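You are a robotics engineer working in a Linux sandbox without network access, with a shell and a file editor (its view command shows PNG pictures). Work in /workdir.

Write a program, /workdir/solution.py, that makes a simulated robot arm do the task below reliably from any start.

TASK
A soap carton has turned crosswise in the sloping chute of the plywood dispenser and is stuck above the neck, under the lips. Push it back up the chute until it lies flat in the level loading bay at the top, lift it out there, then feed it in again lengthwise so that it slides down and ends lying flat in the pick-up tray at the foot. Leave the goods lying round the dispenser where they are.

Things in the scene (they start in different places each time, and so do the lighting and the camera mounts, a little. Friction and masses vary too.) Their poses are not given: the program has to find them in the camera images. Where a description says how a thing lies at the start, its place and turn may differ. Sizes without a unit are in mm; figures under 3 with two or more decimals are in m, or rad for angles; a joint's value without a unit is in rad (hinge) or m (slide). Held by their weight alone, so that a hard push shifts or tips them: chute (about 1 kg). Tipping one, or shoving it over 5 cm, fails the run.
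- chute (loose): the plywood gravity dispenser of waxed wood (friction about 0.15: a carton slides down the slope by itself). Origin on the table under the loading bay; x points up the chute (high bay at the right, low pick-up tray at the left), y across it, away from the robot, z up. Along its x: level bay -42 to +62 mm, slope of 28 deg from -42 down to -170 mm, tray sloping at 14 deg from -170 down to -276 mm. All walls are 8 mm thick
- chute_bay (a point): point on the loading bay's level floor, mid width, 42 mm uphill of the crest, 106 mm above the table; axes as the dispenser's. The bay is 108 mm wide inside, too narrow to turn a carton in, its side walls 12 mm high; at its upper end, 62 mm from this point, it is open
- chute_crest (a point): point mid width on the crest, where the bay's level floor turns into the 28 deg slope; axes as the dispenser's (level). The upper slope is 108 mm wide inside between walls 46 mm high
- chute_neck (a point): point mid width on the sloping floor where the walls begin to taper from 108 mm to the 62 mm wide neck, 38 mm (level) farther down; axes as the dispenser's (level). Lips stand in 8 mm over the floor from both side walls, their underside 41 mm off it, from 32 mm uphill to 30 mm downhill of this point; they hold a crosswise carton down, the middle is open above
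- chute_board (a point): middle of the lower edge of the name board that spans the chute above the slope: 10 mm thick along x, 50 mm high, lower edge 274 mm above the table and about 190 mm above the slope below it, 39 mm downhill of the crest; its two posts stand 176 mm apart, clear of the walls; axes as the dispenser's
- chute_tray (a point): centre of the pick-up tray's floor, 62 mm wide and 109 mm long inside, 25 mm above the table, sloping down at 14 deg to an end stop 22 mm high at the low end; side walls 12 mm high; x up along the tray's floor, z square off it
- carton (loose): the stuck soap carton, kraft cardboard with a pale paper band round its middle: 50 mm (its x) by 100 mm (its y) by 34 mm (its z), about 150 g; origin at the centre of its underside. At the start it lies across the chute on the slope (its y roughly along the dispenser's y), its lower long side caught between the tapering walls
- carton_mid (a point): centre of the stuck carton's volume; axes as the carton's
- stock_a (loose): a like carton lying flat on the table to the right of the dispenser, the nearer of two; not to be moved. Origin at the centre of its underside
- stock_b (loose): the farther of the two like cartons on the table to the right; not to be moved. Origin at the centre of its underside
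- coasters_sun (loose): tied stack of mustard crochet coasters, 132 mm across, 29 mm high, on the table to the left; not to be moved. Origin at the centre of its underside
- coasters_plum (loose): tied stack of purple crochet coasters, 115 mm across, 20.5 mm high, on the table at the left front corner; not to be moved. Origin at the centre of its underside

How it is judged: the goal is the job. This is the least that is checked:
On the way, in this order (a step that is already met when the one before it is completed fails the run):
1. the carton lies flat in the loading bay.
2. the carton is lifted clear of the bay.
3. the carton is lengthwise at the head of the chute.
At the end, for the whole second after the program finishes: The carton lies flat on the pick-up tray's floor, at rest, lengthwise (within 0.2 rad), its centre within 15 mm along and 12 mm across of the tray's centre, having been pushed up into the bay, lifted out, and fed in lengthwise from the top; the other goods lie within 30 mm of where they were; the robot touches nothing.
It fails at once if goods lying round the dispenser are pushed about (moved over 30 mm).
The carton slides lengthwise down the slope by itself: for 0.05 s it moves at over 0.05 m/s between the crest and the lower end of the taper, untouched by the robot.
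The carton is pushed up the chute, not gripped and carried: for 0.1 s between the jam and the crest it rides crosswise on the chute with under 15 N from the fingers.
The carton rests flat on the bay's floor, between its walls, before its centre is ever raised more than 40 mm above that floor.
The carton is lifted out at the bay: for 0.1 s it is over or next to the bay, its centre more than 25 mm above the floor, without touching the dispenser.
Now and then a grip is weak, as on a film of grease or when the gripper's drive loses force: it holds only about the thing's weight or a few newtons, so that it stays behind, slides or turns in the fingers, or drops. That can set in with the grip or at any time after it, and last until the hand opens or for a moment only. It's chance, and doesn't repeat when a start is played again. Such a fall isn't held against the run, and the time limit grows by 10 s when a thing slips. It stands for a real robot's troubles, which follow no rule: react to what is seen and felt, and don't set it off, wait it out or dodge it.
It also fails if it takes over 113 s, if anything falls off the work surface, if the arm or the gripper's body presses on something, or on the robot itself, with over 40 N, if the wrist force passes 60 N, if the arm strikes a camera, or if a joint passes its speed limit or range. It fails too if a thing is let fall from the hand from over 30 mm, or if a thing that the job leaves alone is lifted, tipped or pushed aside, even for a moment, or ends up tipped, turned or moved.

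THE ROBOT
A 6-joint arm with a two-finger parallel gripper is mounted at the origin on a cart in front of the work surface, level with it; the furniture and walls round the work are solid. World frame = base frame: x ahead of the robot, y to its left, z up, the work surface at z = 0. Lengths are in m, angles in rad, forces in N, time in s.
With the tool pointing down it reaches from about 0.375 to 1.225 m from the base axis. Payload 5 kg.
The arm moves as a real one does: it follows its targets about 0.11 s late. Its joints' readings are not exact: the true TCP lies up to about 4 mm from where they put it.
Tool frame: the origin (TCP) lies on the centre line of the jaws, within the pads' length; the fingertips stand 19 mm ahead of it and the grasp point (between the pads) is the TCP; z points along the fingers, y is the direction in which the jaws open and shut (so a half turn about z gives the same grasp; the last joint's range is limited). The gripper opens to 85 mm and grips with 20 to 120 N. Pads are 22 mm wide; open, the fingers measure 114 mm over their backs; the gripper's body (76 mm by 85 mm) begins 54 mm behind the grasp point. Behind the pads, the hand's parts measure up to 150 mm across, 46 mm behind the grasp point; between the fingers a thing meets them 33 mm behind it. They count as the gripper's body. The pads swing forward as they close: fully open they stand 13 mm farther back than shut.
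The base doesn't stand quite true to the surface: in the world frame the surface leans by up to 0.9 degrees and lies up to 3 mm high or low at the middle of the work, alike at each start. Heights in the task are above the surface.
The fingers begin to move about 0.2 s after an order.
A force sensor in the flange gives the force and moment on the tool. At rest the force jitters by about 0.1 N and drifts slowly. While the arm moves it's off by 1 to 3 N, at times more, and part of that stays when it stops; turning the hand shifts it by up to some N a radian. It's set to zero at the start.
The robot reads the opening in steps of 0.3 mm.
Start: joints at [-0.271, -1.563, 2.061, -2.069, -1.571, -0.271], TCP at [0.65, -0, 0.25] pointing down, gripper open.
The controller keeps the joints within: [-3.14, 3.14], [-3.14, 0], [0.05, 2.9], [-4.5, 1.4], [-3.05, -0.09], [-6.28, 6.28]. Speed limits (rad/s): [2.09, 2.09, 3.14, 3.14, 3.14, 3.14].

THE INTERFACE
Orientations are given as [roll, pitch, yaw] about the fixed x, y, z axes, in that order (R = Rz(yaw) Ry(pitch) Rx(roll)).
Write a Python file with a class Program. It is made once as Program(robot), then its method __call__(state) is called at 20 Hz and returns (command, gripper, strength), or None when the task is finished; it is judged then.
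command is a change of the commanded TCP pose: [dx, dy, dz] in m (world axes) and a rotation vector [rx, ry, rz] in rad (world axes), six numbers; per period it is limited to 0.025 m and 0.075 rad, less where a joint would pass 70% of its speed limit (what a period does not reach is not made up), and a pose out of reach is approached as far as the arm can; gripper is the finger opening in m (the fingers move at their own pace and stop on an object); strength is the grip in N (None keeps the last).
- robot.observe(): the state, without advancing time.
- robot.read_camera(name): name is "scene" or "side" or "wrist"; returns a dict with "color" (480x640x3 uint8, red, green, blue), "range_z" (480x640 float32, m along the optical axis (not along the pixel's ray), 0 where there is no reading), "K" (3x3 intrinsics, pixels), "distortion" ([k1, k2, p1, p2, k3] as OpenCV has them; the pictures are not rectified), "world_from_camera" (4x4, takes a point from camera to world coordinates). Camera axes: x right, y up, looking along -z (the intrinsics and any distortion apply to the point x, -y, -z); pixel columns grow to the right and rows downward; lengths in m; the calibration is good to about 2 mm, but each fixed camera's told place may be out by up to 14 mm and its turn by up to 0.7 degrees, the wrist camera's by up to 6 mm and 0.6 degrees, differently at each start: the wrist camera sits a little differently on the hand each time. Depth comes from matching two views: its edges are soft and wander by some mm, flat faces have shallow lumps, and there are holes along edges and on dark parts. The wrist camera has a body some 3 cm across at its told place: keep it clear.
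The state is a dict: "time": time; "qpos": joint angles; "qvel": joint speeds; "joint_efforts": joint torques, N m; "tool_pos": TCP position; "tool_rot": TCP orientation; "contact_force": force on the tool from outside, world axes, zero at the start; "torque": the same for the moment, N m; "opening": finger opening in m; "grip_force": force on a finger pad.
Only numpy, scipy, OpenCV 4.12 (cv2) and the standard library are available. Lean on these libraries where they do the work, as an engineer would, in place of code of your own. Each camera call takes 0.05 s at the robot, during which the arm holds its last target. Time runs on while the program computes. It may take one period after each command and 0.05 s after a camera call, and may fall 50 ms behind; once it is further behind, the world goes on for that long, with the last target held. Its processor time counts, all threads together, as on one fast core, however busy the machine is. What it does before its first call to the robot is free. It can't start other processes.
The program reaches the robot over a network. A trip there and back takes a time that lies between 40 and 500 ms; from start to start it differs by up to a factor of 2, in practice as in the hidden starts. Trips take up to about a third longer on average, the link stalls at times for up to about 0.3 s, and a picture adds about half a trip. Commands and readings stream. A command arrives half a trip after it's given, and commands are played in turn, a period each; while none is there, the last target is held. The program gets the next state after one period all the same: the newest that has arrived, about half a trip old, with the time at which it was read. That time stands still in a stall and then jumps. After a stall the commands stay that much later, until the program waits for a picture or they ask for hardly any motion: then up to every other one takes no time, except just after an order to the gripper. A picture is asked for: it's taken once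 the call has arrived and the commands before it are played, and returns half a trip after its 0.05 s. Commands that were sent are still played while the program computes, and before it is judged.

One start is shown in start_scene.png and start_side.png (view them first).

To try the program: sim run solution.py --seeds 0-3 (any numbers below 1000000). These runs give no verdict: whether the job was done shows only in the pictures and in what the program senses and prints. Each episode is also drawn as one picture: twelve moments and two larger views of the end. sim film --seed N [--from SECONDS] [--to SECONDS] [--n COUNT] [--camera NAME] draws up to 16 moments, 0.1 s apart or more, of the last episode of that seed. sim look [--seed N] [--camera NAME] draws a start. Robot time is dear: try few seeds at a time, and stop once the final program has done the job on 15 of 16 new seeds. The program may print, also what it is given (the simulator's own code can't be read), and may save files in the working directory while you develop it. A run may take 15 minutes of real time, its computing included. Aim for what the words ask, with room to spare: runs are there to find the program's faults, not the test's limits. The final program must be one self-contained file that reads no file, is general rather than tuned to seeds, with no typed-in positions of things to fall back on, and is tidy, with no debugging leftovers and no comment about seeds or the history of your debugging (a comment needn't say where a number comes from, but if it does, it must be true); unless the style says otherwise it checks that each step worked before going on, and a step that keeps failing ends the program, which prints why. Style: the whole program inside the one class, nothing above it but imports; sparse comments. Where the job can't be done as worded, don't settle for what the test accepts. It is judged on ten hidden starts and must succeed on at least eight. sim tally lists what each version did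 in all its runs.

View /workdir/start_scene.png

View /workdir/start_side.png

```bash
cd /workdir; ls -la; sim --help; sim run --help; sim film --help; sim look --help; nproc; python3 -c "import matplotlib; print(matplotlib.__version__)"
```

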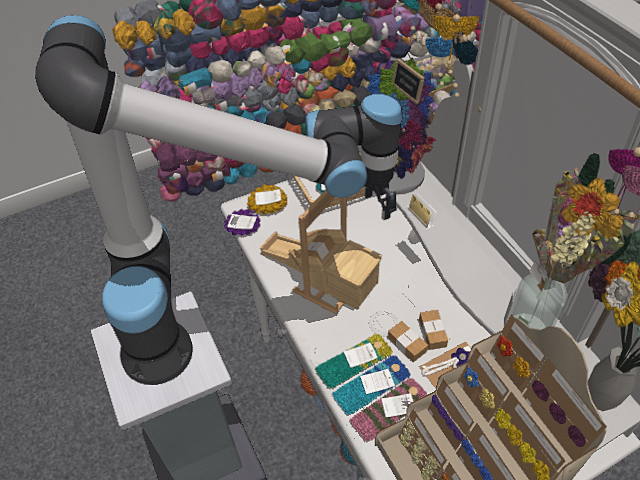

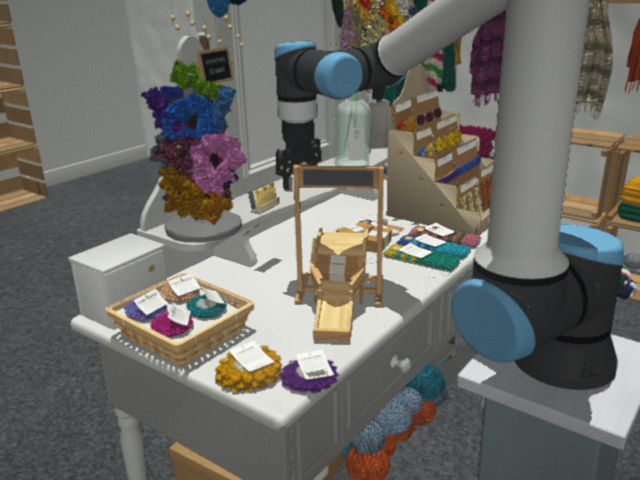

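```text
total 1068
drwxr-xr-x  3 agent agent   4096 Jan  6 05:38 .
drwxr-xr-x 23 root  root    4096 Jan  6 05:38 ..
drwxr-xr-x  2 agent agent   4096 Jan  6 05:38 pics
-rw-r--r--  1 agent agent 565747 Jan  1  1970 start_scene.png
-rw-r--r--  1 agent agent 508892 Jan  1  1970 start_side.png
usage: sim [-h] {run,look,film,tally} ...

positional arguments:
  {run,look,film,tally}

options:
  -h, --help            show this help message and exit
usage: sim run [-h] [--seeds SEEDS] [--film] program

positional arguments:
  program

options:
  -h, --help     show this help message and exit
  --seeds SEEDS
  --film
usage: sim film [-h] [--seed SEED] [--from START] [--to STOP] [--n N]
                [--camera CAMERA]

options:
  -h, --help       show this help message and exit
  --seed SEED
  --from START
  --to STOP
  --n N
  --camera CAMERA
usage: sim look [-h] [--seed SEED] [--camera CAMERA]

options:
  -h, --help       show this help message and exit
  --seed SEED
  --camera CAMERA
4
Traceback (most recent call last):
  File "<string>", line 1, in <module>
    import matplotlib; print(matplotlib.__version__)
    ^^^^^^^^^^^^^^^^^
ModuleNotFoundError: No module named 'matplotlib'
```

```bash
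cd /workdir; ls pics; sim tally; sim look --seed 0 --camera wrist; sim look --seed 1; sim look --seed 2 --camera side; python3 -c "import cv2,scipy,numpy,sys;print(cv2.__version__,scipy.__version__,numpy.__version__,sys.version)"
```

```text
no runs yet
picture: /workdir/pics/look_1.png
picture: /workdir/pics/look_2.png
picture: /workdir/pics/look_3.png
4.12.0 1.16.1 2.3.5 3.13.15 (main, Aug  5 2026, 12:25:43) [GCC 15.3.0]
```

View /workdir/pics/look_1.png

View /workdir/pics/look_2.png

View /workdir/pics/look_3.png

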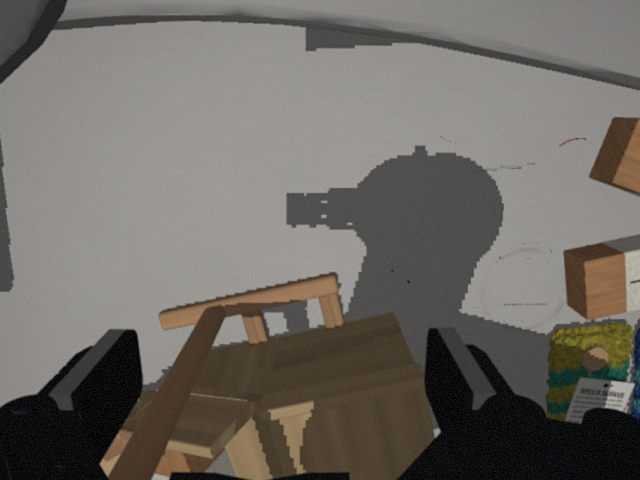

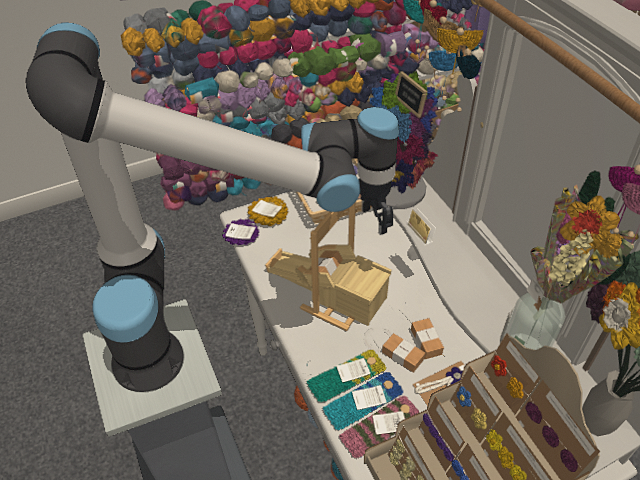

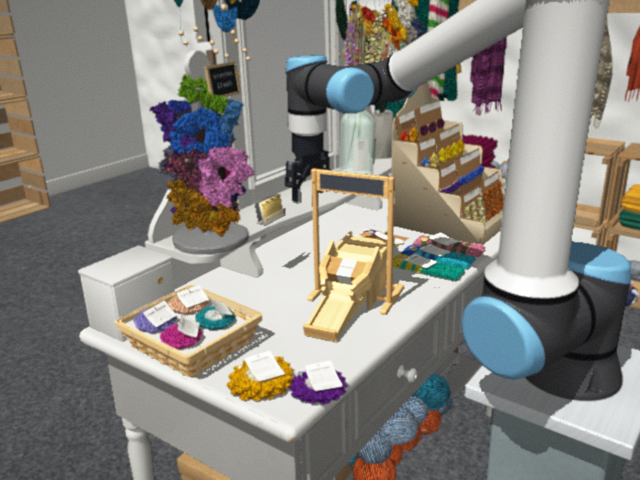

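```bash
cd /workdir; mkdir -p data; cat > probe.py <<'E'
import numpy as np, pickle, time, os
from scipy.spatial.transform import Rotation as R
class Program:
    def __init__(s, robot):
        s.r=robot; s.g=s.run(); s.out={}
    def __call__(s, st):
        s.st=st
        return next(s.g,None)
    def mv(s,d,n):
        for i in range(n):
            w=(np.cos(np.pi*i/n)-np.cos(np.pi*(i+1)/n))/2
            yield (np.array(d)*w,0.085,None)
        for i in range(14): yield (np.zeros(6),0.085,None)
    def snap(s,tag,cams):
        for c in cams:
            s.out[tag+c]=(s.r.read_camera(c),s.r.observe()); print(tag,c,s.r.observe()['time'])
    def run(s):
        print(s.st)
        s.snap('0',['scene','side','wrist'])
        yield from s.mv([0,0,.17,0,0,0],20)
        yield from s.mv([-.2,0.03,0,0,0,0],22)
        s.snap('1',['scene','side','wrist'])
        pickle.dump(s.out,open('/workdir/data/p%d.pkl'%len(os.listdir('/workdir/data')),'wb'))
E
sim run probe.py --seeds 0; sim run probe.py --seeds 1;  sim run probe.py --seeds 2; ls data
```

```text
seed 0: ran (8.43 s)
  peaks (forces smoothed over 0.04 s; joint_speed as a share of its limit): {'wrist_N': 1.19, 'joint_speed': 0.25}
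  printed:
    {'time': 0.0, 'qpos': array([-0.27100553, -1.5633029 ,  2.06121025, -2.06879782, -1.57080059,
           -0.27101455]), 'qvel': array([-0.0001021 , -0.00058868,  0.00038423, -0.00140487, -0.00010773,
            0.00015864]), 'joint_efforts': array([ 7.87185539e-02, -4.13216929e+01, -4.17013710e+01, -4.15554677e+00,
            1.40365571e-02,  2.18490350e-03]), 'tool_pos': array([ 6.50011693e-01, -9.90575671e-06,  2.50341336e-01]), 'tool_rot': array([ 3.14156334e+00, -8.95756082e-05,  9.02058767e-06]), 'contact_force': array([0., 0., 0.]), 'torque': array([-3.11766288e-05, -4.38665128e-04,  2.65353098e-04]), 'grip_force': 0.0, 'opening': 0.085408}
    0 scene 0.425
    0 side 1.025
    0 wrist 1.6333
    1 scene 5.7583
    1 side 6.3417
    1 wrist 6.95
seed 0 drawn, picture: /workdir/pics/film_1_0.png
1 run
seed 1: ran (7.58 s)
  peaks (forces smoothed over 0.04 s; joint_speed as a share of its limit): {'wrist_N': 1.19, 'joint_speed': 0.25}
  printed:
    {'time': 0.0, 'qpos': array([-0.27099882, -1.56329676,  2.06120089, -2.0688045 , -1.57079869,
           -0.27099681]), 'qvel': array([-0.00062081, -0.00022303,  0.00049486, -0.00112391,  0.00133566,
            0.00081313]), 'joint_efforts': array([ 7.98932698e-02, -4.13287964e+01, -4.16986899e+01, -4.15474229e+00,
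            2.00226479e-02,  5.06263622e-03]), 'tool_pos': array([ 6.50018883e-01, -7.01129618e-06,  2.50344102e-01]), 'tool_rot': array([ 3.14156253e+00, -9.96046298e-05, -2.01148616e-06]), 'contact_force': array([0., 0., 0.]), 'torque': array([0.00508438, 0.00338939, 0.00191585]), 'grip_force': 0.0, 'opening': 0.085408}
    0 scene 0.325
    0 side 0.7833
    0 wrist 1.25
    1 scene 5.225
    1 side 5.6833
    1 wrist 6.15
seed 1 drawn, picture: /workdir/pics/film_2_1.png
1 run
seed 2: ran (8.98 s)
  peaks (forces smoothed over 0.04 s; joint_speed as a share of its limit): {'wrist_N': 1.18, 'joint_speed': 0.25}
  printed:
    {'time': 0.0, 'qpos': array([-0.27098979, -1.56329653,  2.06120521, -2.06879845, -1.57080599,
           -0.27099143]), 'qvel': array([-0.00071435, -0.00069135,  0.00161239, -0.00082206,  0.00097221,
           -0.0003929 ]), 'joint_efforts': array([ 7.87380143e-02, -4.13335715e+01, -4.17015827e+01, -4.15565476e+00,
            1.45280954e-02, -3.88405179e-03]), 'tool_pos': array([ 6.50014530e-01, -1.98632599e-06,  2.50340551e-01]), 'tool_rot': array([ 3.14155833e+00, -8.74453495e-05,  1.63463604e-06]), 'contact_force': array([0., 0., 0.]), 'torque': array([-7.80509750e-05,  7.38649081e-04,  5.57010436e-04]), 'grip_force': 0.0, 'opening': 0.085408}
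    0 scene 0.4417
    0 side 1.1583
    0 wrist 1.8583
    1 scene 6.0833
    1 side 6.7583
    1 wrist 7.4667
seed 2 drawn, picture: /workdir/pics/film_3_2.png
1 run
p0.pkl
p1.pkl
p2.pkl
```

```bash
cd /workdir; cat > u.py <<'E'
import numpy as np, pickle, cv2
from scipy.spatial.transform import Rotation as R
np.set_printoptions(precision=4,suppress=True,linewidth=150)
def cloud(c):
    v,u=np.mgrid[:480,:640]
    n=cv2.undistortPoints(np.stack([u,v],-1).reshape(-1,1,2).astype(np.float32),np.array(c['K']),np.array(c['distortion'])).reshape(-1,2)
    z=c['range_z'].ravel(); P=np.c_[n[:,0]*z,-n[:,1]*z,-z]; T=np.array(c['world_from_camera'])
    return (P@T[:3,:3].T+T[:3,3])[z>0], c['color'].reshape(-1,3)[z>0]
def dv(z,a,b):
    im=cv2.applyColorMap(np.clip((z-a)/(b-a)*255,0,255).astype(np.uint8),cv2.COLORMAP_TURBO); im[z==0]=0; return im
E
cat > a.py <<'E'
from u import *
rows=[]
for i in range(3):
    d=pickle.load(open(f'data/p{i}.pkl','rb'))
    for k in ['0scene','0side','0wrist']:
        c,s=d[k]
        if i<2: print(k,np.array(c['K']).ravel(),c['distortion'],'\n',np.array(c['world_from_camera']))
    c=d['1wrist'][0]
    k=['0scene','0side','1scene'][i]
    rows.append(np.hstack([c['color'][...,::-1],dv(c['range_z'],.1,.6),dv(d[k][0]['range_z'],.6,1.9)]))
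cv2.imwrite('o.png',np.vstack(rows))
E
python3 a.py
```

View /workdir/o.png

```text
0scene [621.5137   0.     328.9353   0.     621.5137 235.7534   0.       0.       1.    ] [-0.1493  0.      0.      0.      0.    ] 
 [[ 0.9034  0.3343 -0.2686  0.0711]
 [-0.4272  0.6458 -0.6328 -1.0069]
 [-0.038   0.6864  0.7262  1.3879]
 [ 0.      0.      0.      1.    ]]
0side [639.246    0.     329.1563   0.     639.246  236.4561   0.       0.       1.    ] [0.0691 0.     0.     0.     0.    ] 
 [[-0.8161  0.2258 -0.5319 -0.2635]
 [-0.5779 -0.3136  0.7535  1.1582]
 [ 0.0034  0.9223  0.3864  0.7341]
 [ 0.      0.      0.      1.    ]]
0wrist [478.4835   0.     317.8678   0.     478.4835 242.3052   0.       0.       1.    ] [-0.0784  0.      0.      0.      0.    ] 
 [[ 0.0009  0.9645  0.2642  0.7168]
 [-1.      0.0011 -0.0007 -0.0136]
 [-0.001  -0.2642  0.9645  0.3736]
 [ 0.      0.      0.      1.    ]]
0scene [621.5137   0.     328.9353   0.     621.5137 235.7534   0.       0.       1.    ] [-0.1493  0.      0.      0.      0.    ] 
 [[ 0.9086  0.3094 -0.2805  0.0907]
 [-0.4174  0.6544 -0.6305 -0.9862]
 [-0.0115  0.69    0.7238  1.3825]
 [ 0.      0.      0.      1.    ]]
0side [639.246    0.     329.1563   0.     639.246  236.4561   0.       0.       1.    ] [0.0691 0.     0.     0.     0.    ] 
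 [[-0.8265  0.2335 -0.5122 -0.2454]
 [-0.5628 -0.3244  0.7603  1.1625]
 [ 0.0114  0.9167  0.3995  0.7579]
 [ 0.      0.      0.      1.    ]]
0wrist [478.4835   0.     317.8678   0.     478.4835 242.3052   0.       0.       1.    ] [-0.0784  0.      0.      0.      0.    ] 
 [[ 0.0009  0.9645  0.2642  0.7168]
 [-1.      0.0011 -0.0007 -0.0136]
 [-0.001  -0.2642  0.9645  0.3736]
 [ 0.      0.      0.      1.    ]]
```

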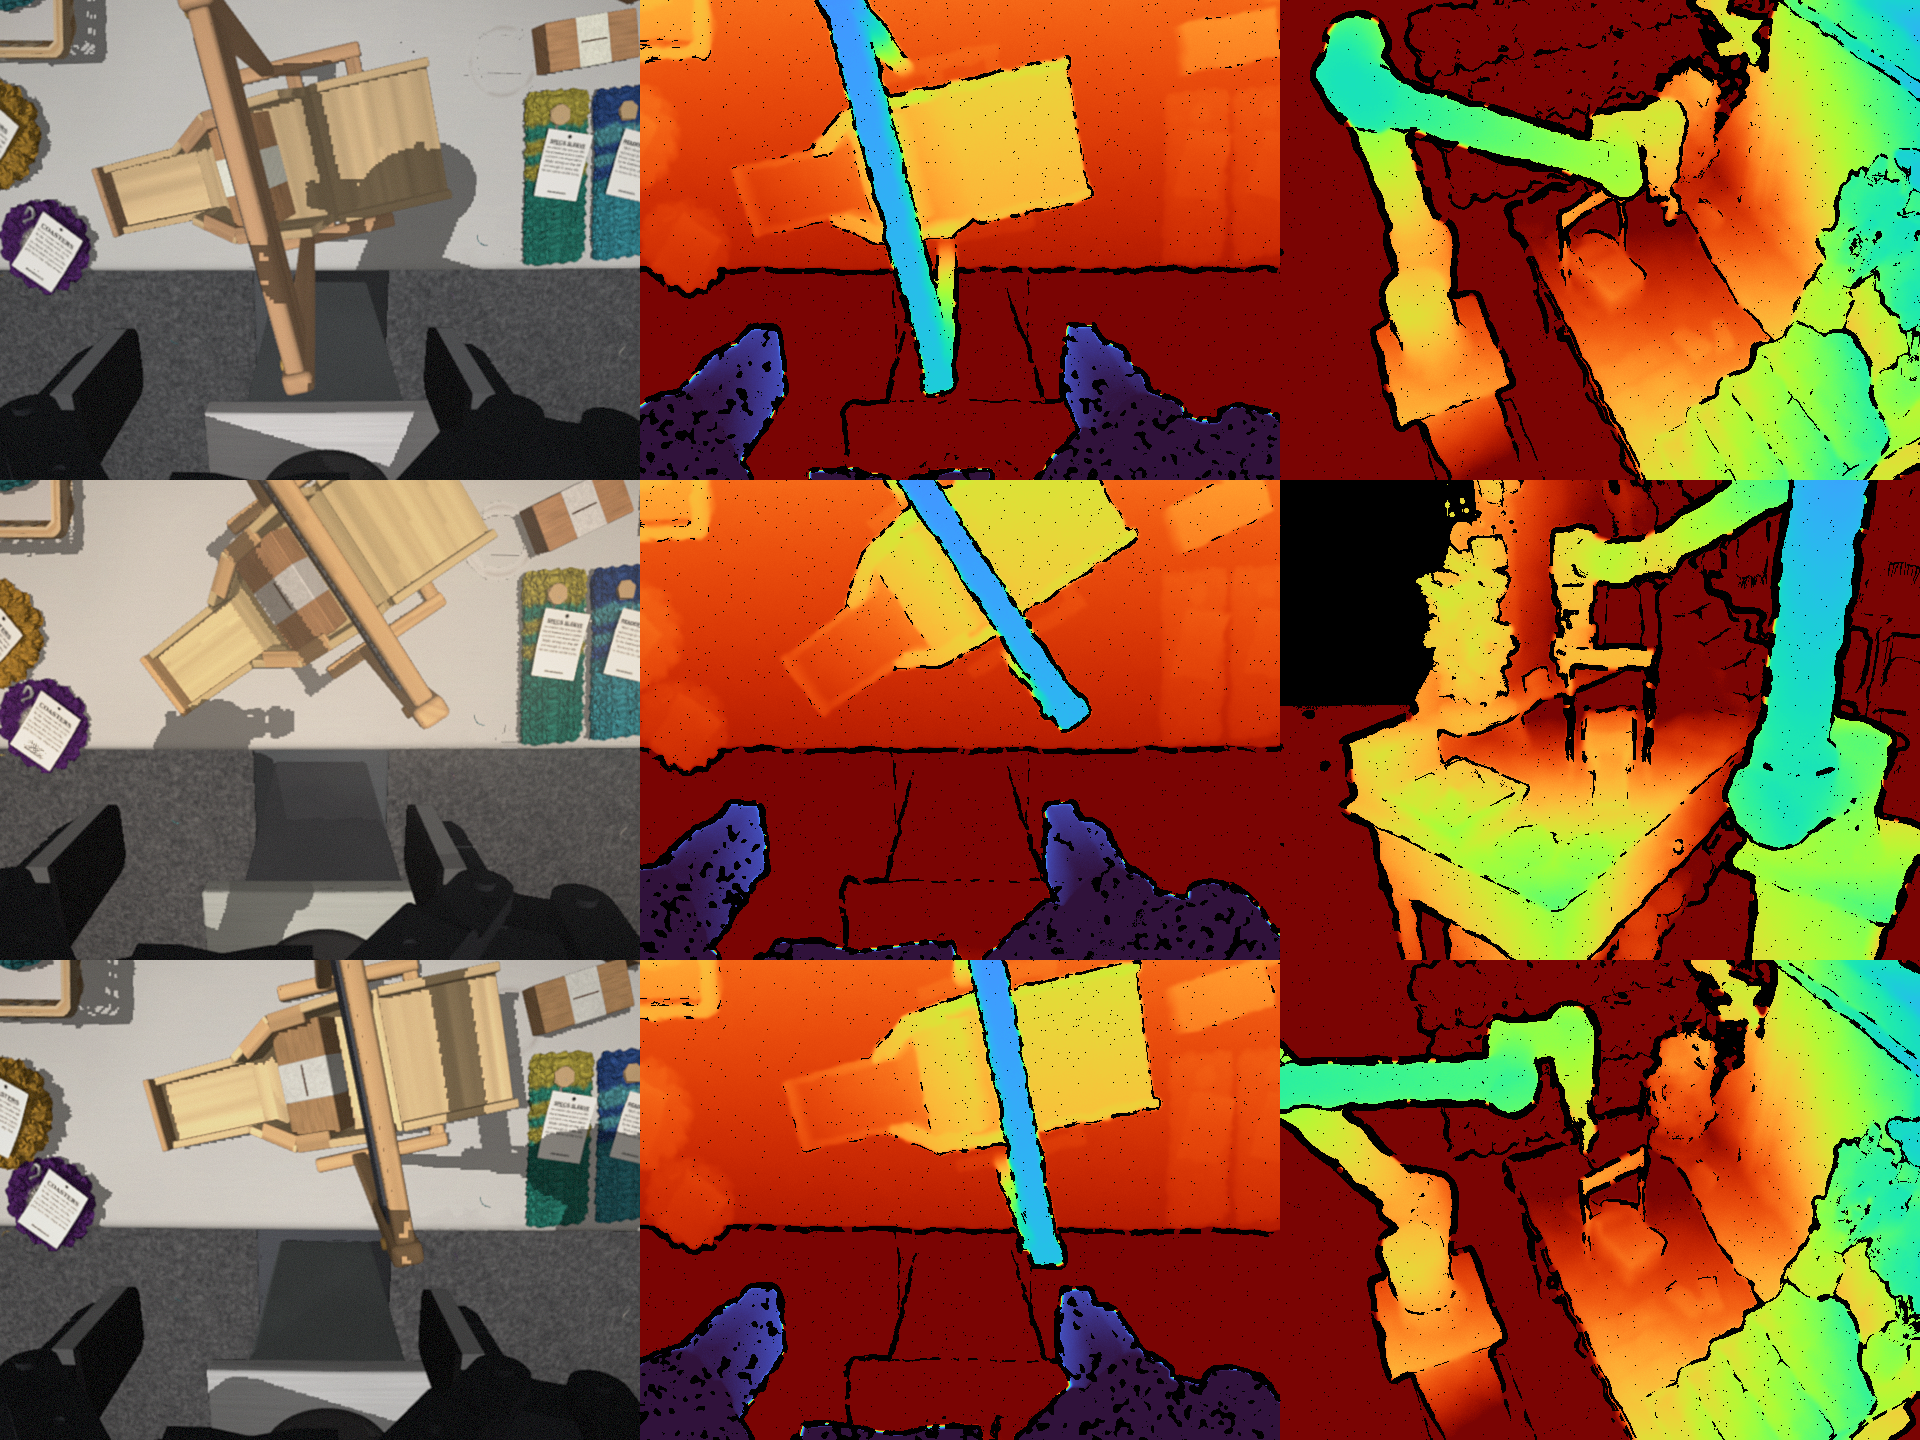

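```bash
cd /workdir; for s in 3 4 5 6 7 8 9 10 11 12 13 14; do sim look --seed $s >/dev/null; done
cat > a.py <<'E'
from u import *
ims=[cv2.resize(cv2.imread(f'pics/look_{i}.png')[160:400,200:480],None,fx=1.7,fy=1.7) for i in range(4,16)]
cv2.imwrite('o.png',np.vstack([np.hstack(ims[i:i+4]) for i in (0,4,8)]))
d=pickle.load(open('data/p0.pkl','rb'))
for nm,(D,A) in {'e':([.1807,0,0,.17415,.11985,.11655],[0,-.6127,-.57155,0,0,0]),'cb':([.1273,0,0,.163941,.1157,.0922],[0,-.612,-.5723,0,0,0])}.items():
  for k in ['0wrist','1wrist']:
    s=d[k][1];T=np.diag([-1.,-1,1,1])
    for q,dd,a,al in zip(s['qpos'],D,A,[np.pi/2,0,0,np.pi/2,-np.pi/2,0]):
        c,sn,ca,sa=np.cos(q),np.sin(q),np.cos(al),np.sin(al)
        T=T@np.array([[c,-sn*ca,sn*sa,a*c],[sn,c*ca,-c*sa,a*sn],[0,sa,ca,dd],[0,0,0,1]])
    print(nm,T[:3,3],s['tool_pos'],T[:3,:3].ravel())
E
python3 a.py
```

View /workdir/o.png

```text
e [0.6504 0.0001 0.4039] [ 0.65   -0.      0.2503] [-0.     -1.      0.0001 -1.      0.     -0.      0.     -0.0001 -1.    ]
e [0.4506 0.03   0.5741] [0.45   0.03   0.4203] [ 0.     -1.      0.0001 -1.     -0.     -0.      0.     -0.0001 -1.    ]
cb [ 0.6443 -0.0088  0.3738] [ 0.65   -0.      0.2503] [-0.     -1.      0.0001 -1.      0.     -0.      0.     -0.0001 -1.    ]
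cb [0.4443 0.0213 0.5444] [0.45   0.03   0.4203] [ 0.     -1.      0.0001 -1.     -0.     -0.      0.     -0.0001 -1.    ]
```

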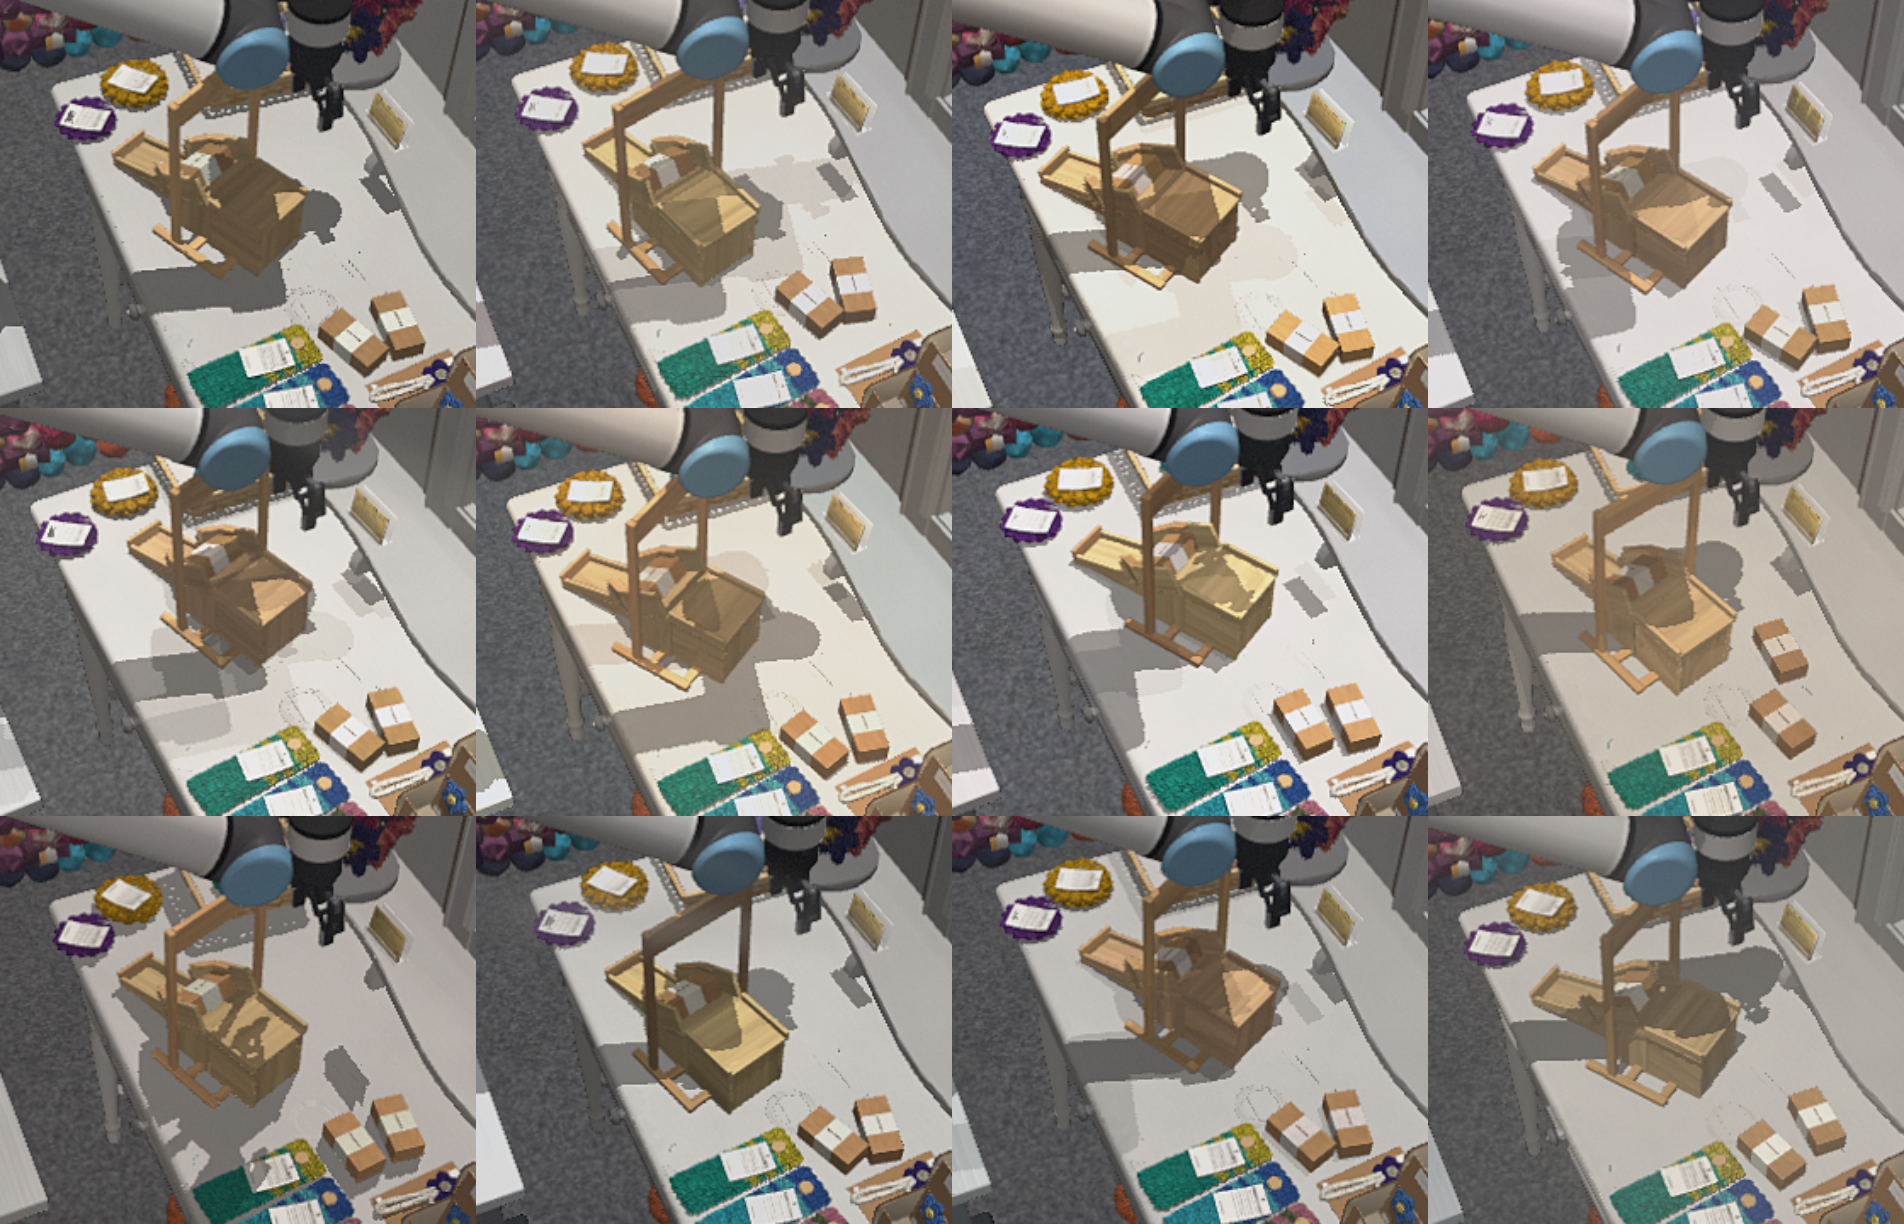

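```bash
cd /workdir; cat > a.py <<'E'
from u import *
from scipy.spatial import cKDTree
def floor(x): return np.interp(x,[-.276,-.170,-.042],[.0115,.0379,.106])
rows=[]
for i in range(3):
    d=pickle.load(open(f'data/p{i}.pkl','rb'))
    P,C=cloud(d['1wrist'][0])
    t=P[(abs(P[:,2])<.012)&(P[:,0]>.4)]
    for _ in range(4):
        A=np.c_[t[:,:2]-[.5,0],np.ones(len(t))];w=np.linalg.lstsq(A,t[:,2],rcond=None)[0];r=A@w-t[:,2];t=t[abs(r)<2*r.std()]
    print('table',w,r.std())
    P[:,2]-=np.c_[P[:,:2]-[.5,0],np.ones(len(P))]@w
    b=P[(abs(P[:,2]-.113)<.012)][:,:2]
    B=P[(P[:,2]>.315)&(P[:,2]<.34)]
    u=np.linalg.svd(B[:,:2]-B[:,:2].mean(0),full_matrices=False)[2][1]; u*=-np.sign(u[1]); v=np.array([-u[1],u[0]])
    ox=B[:,:2].mean(0)@u+.081; b=b[b@u>ox-.02]; oy=np.percentile(b@v,[2,98]).mean()
    print(ox*u+oy*v,np.degrees(np.arctan2(u[1],u[0])))
    Q=np.c_[P[:,:2]@u-ox,P[:,:2]@v-oy,P[:,2]]
    def draw(Q,C,a,b,a0,b1,W=820,H=480):
        im=np.zeros((H,W,3),np.uint8)
        x=((Q[:,a]-a0)*2000).astype(int);y=((b1-Q[:,b])*2000).astype(int);m=(x>=0)&(x<W-1)&(y>=0)&(y<H-1)
        for dx in(0,1):
          for dy in (0,1): im[y[m]+dy,x[m]+dx]=C[m][:,::-1]
        im[::40]//=2;im[::40]+=60;im[:,::40]//=2;im[:,::40]+=60
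        return im
    o=np.argsort(Q[:,2]);Q=Q[o];C=C[o]
    m=abs(Q[:,1])<.015;m2=abs(abs(Q[:,1])-.056)<.004; C2=C.copy();C2[m2]=[0,255,0];m|=m2
    m3=(abs(Q[:,0]-.02)<.02)|(abs(Q[:,0]+.23)<.004)
    rows.append(np.hstack([draw(Q,C,0,1,-.3,.12),draw(Q[m],C2[m],0,2,-.3,.2),draw(Q[m3],C[m3],1,2,-.08,.2,320)]))
    print('board top',np.percentile(Q[(Q[:,2]>.3)&(Q[:,2]<.35),2],[50,90,99.5]))
cv2.imwrite('o.png',np.vstack(rows))
E
python3 a.py
```

View /workdir/o.png

```text
table [-0.0218  0.0075  0.0042] 0.0008966757429397659
[ 0.4902 -0.0325] -76.87849950957055
board top [0.3232 0.3245 0.3256]
table [-0.0212  0.0015  0.0046] 0.0008756417799498428
[ 0.5715 -0.0583] -55.892190987221625
board top [0.3227 0.3239 0.325 ]
table [-0.0184 -0.0059  0.0029] 0.0009126524822751014
[ 0.536  -0.0854] -78.14112339964686
board top [0.3226 0.324  0.3251]
```

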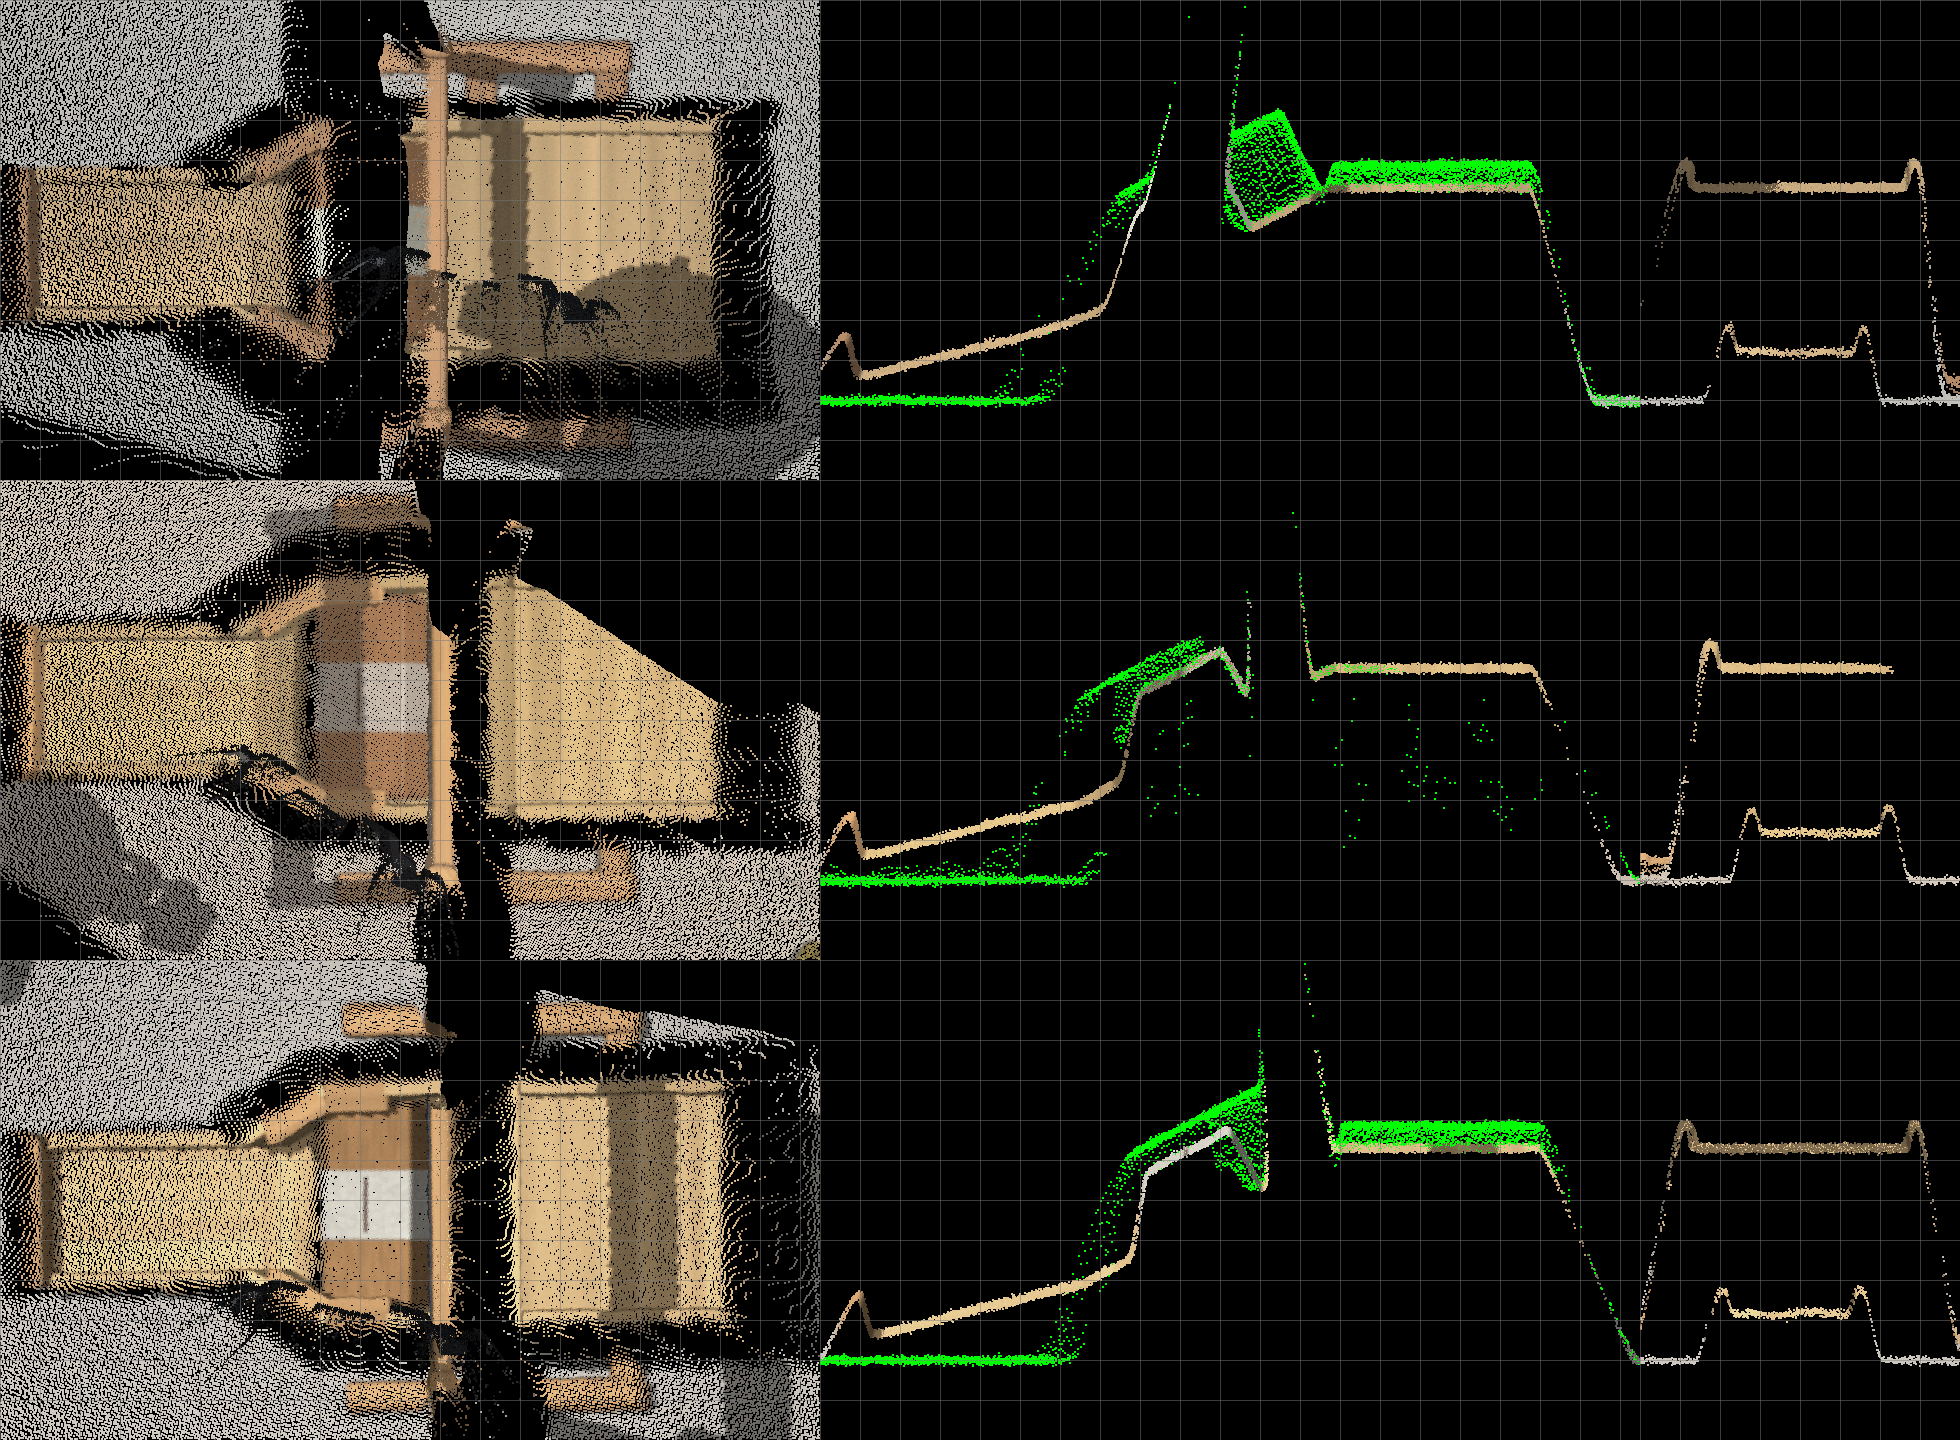

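```bash
cd /workdir; cat > kin.py <<'E'
from u import *
from scipy.optimize import least_squares
from scipy.spatial import cKDTree
def fk(q):
    T=np.diag([-1.,-1,1,1]);o=[]
    for q,dd,a,al in zip(q,[.1807,0,0,.17415,.11985,.11655+.1536],[0,-.6127,-.57155,0,0,0],[np.pi/2,0,0,np.pi/2,-np.pi/2,0]):
        c,sn,ca,sa=np.cos(q),np.sin(q),np.cos(al),np.sin(al)
        T=T@np.array([[c,-sn*ca,sn*sa,a*c],[sn,c*ca,-c*sa,a*sn],[0,sa,ca,dd],[0,0,0,1]]);o.append(T)
    return o
q0=np.array([-0.271,-1.563,2.061,-2.069,-1.571,-0.271]);M=fk(q0)[-1][:3,:3].T@np.diag([1.,-1,-1])
def caps(q):
    F=fk(q);p=[f[:3,3] for f in F];n=F[1][:3,2];z=F[5][:3,2];Rt=F[5][:3,:3]@M;c=p[5]+Rt@[.067,.0136,-.123]
    return dict(fore=(p[1]+.039*n,p[2]+.039*n,.06),w1=(p[2]-.03*n,p[3],.055),w2=(p[3]-.06*F[3][:3,2],p[4],.05),w3=(p[4]-.06*z,p[5]-.15*z,.048),body=(p[5]-.15*z,p[5]-.08*z,.045),cam=(c,c,.02))
G=np.array([[x,y,z] for x in(-.086,-.076) for y in np.arange(-.095,.096,.005) for z in np.arange(0,.33,.004) if z>.273 or abs(y)>.082]);tr=cKDTree(G)
def clear(q,Rc,o): return {k:round(1000*(tr.query((np.linspace(a,b,40)-o)@Rc)[0].min()-r)) for k,(a,b,r) in caps(q).items()}
if __name__=='__main__':
  for o,yaw in [((.49,-.03,0),-10),((.49,-.03,0),15),((.52,-.03,0),38),((.52,-.1,0),38),((.58,-.1,0),0)]:
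    Rc=R.from_euler('z',yaw-90,degrees=True).as_matrix();print(o,yaw)
    for p,h,t in [((-.2,0,.39),180,0),((-.22,0,.17),180,40),((-.16,0,.085),180,40),((-.038,0,.132),180,52),((.005,0,.132),90,0),((0,0,.135),0,0)]:
        Rt=Rc@R.from_euler('xzy',[180,h,-t],degrees=True).as_matrix();P=Rc@p+o
        f=lambda q:np.r_[fk(q)[-1][:3,3]-P,R.from_matrix(fk(q)[-1][:3,:3]@M@Rt.T).as_rotvec()*.3]
        q=least_squares(f,q0,method='lm').x;print('  ',p,q.round(2),clear(q,Rc,o))
E
python3 kin.py
```

```text
(0.49, -0.03, 0) -10
   (-0.2, 0, 0.39) [-0.01 -1.83  2.03 -1.77 -1.57 -1.41] {'fore': 273, 'w1': 277, 'w2': 296, 'w3': 193, 'body': 137, 'cam': 239}
   (-0.22, 0, 0.17) [ 0.3  -1.42  2.12 -1.9  -2.18 -0.98] {'fore': 104, 'w1': 64, 'w2': 213, 'w3': 182, 'body': 146, 'cam': 250}
   (-0.16, 0, 0.085) [ 0.22 -1.35  2.26 -2.17 -2.21 -1.08] {'fore': 16, 'w1': -39, 'w2': 144, 'w3': 139, 'body': 107, 'cam': 197}
   (-0.038, 0, 0.132) [ 0.08 -1.43  2.34 -2.17 -2.44 -1.17] {'fore': -51, 'w1': -48, 'w2': 86, 'w3': 39, 'body': 39, 'cam': 95}
   (0.005, 0, 0.132) [-0.43 -1.71  2.45 -2.31 -1.57 -0.26] {'fore': 143, 'w1': 37, 'w2': 42, 'w3': 33, 'body': 36, 'cam': 76}
   (0, 0, 0.135) [-0.42 -1.71  2.44 -2.3  -1.57  1.32] {'fore': 141, 'w1': 37, 'w2': 42, 'w3': 28, 'body': 31, 'cam': 124}
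(0.49, -0.03, 0) 15
   (-0.2, 0, 0.39) [-0.03 -1.99  2.13 -1.71 -1.57 -1.86] {'fore': 278, 'w1': 283, 'w2': 301, 'w3': 193, 'body': 137, 'cam': 239}
   (-0.22, 0, 0.17) [ 0.39 -1.62  2.4  -2.24 -2.26 -1.4 ] {'fore': 110, 'w1': 54, 'w2': 249, 'w3': 182, 'body': 146, 'cam': 250}
   (-0.16, 0, 0.085) [ 0.27 -1.46  2.52 -2.62 -2.27 -1.56] {'fore': 54, 'w1': -6, 'w2': 197, 'w3': 139, 'body': 107, 'cam': 197}
   (-0.038, 0, 0.132) [ 0.09 -1.44  2.57 -2.91 -2.46 -1.85] {'fore': 8, 'w1': -3, 'w2': 115, 'w3': 39, 'body': 39, 'cam': 95}
   (0.005, 0, 0.132) [-0.43 -1.7   2.44 -2.31 -1.57 -0.69] {'fore': 96, 'w1': 19, 'w2': 24, 'w3': 33, 'body': 36, 'cam': 76}
   (0, 0, 0.135) [-0.42 -1.71  2.44 -2.3  -1.57  0.89] {'fore': 94, 'w1': 22, 'w2': 27, 'w3': 28, 'body': 31, 'cam': 124}
(0.52, -0.03, 0) 38
   (-0.2, 0, 0.39) [-0.12 -2.1   2.19 -1.66 -1.57 -2.35] {'fore': 298, 'w1': 303, 'w2': 301, 'w3': 193, 'body': 137, 'cam': 239}
   (-0.22, 0, 0.17) [ 0.33 -1.79  2.65 -2.7  -2.22 -1.99] {'fore': 166, 'w1': 118, 'w2': 261, 'w3': 182, 'body': 146, 'cam': 250}
   (-0.16, 0, 0.085) [ 0.18 -1.47  2.72 -3.2  -2.17 -2.18] {'fore': 132, 'w1': 100, 'w2': 198, 'w3': 139, 'body': 107, 'cam': 197}
   (-0.038, 0, 0.132) [-0.02 -1.35  2.68 -3.58 -2.23 -2.49] {'fore': 74, 'w1': 68, 'w2': 115, 'w3': 39, 'body': 39, 'cam': 95}
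   (0.005, 0, 0.132) [-0.4  -1.64  2.39 -2.32 -1.57 -1.07] {'fore': 57, 'w1': 19, 'w2': 24, 'w3': 33, 'body': 36, 'cam': 76}
   (0, 0, 0.135) [-0.4  -1.65  2.39 -2.31 -1.57  0.51] {'fore': 58, 'w1': 22, 'w2': 27, 'w3': 28, 'body': 31, 'cam': 124}
(0.52, -0.1, 0) 38
   (-0.2, 0, 0.39) [-0.31 -2.14  2.2  -1.64 -1.57 -2.54] {'fore': 309, 'w1': 314, 'w2': 301, 'w3': 193, 'body': 137, 'cam': 239}
   (-0.22, 0, 0.17) [ 0.12 -1.86  2.73 -2.85 -2.15 -2.23] {'fore': 198, 'w1': 161, 'w2': 261, 'w3': 182, 'body': 146, 'cam': 250}
   (-0.16, 0, 0.085) [-0.04 -1.46  2.79 -3.39 -2.08 -2.4 ] {'fore': 164, 'w1': 143, 'w2': 198, 'w3': 139, 'body': 107, 'cam': 197}
   (-0.038, 0, 0.132) [-0.22 -1.33  2.72 -3.74 -2.1  -2.67] {'fore': 98, 'w1': 97, 'w2': 115, 'w3': 39, 'body': 39, 'cam': 95}
   (0.005, 0, 0.132) [-0.53 -1.63  2.38 -2.32 -1.57 -1.19] {'fore': 47, 'w1': 19, 'w2': 24, 'w3': 33, 'body': 36, 'cam': 76}
   (0, 0, 0.135) [-0.52 -1.64  2.38 -2.31 -1.57  0.38] {'fore': 49, 'w1': 22, 'w2': 27, 'w3': 28, 'body': 31, 'cam': 124}
(0.58, -0.1, 0) 0
   (-0.2, 0, 0.39) [-0.13 -1.76  1.98 -1.79 -1.57 -1.7 ] {'fore': 275, 'w1': 280, 'w2': 301, 'w3': 193, 'body': 137, 'cam': 239}
   (-0.22, 0, 0.17) [ 0.2  -1.42  2.17 -2.16 -2.25 -1.32] {'fore': 107, 'w1': 54, 'w2': 242, 'w3': 182, 'body': 146, 'cam': 250}
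   (-0.16, 0, 0.085) [ 0.1  -1.31  2.28 -2.46 -2.26 -1.44] {'fore': 42, 'w1': -22, 'w2': 187, 'w3': 139, 'body': 107, 'cam': 197}
   (-0.038, 0, 0.132) [-0.04 -1.33  2.33 -2.63 -2.48 -1.64] {'fore': -14, 'w1': -23, 'w2': 115, 'w3': 39, 'body': 39, 'cam': 95}
   (0.005, 0, 0.132) [-0.48 -1.53  2.28 -2.32 -1.57 -0.48] {'fore': 119, 'w1': 24, 'w2': 29, 'w3': 33, 'body': 36, 'cam': 76}
   (0, 0, 0.135) [-0.47 -1.53  2.28 -2.32 -1.57  1.1 ] {'fore': 117, 'w1': 26, 'w2': 31, 'w3': 28, 'body': 31, 'cam': 124}
```

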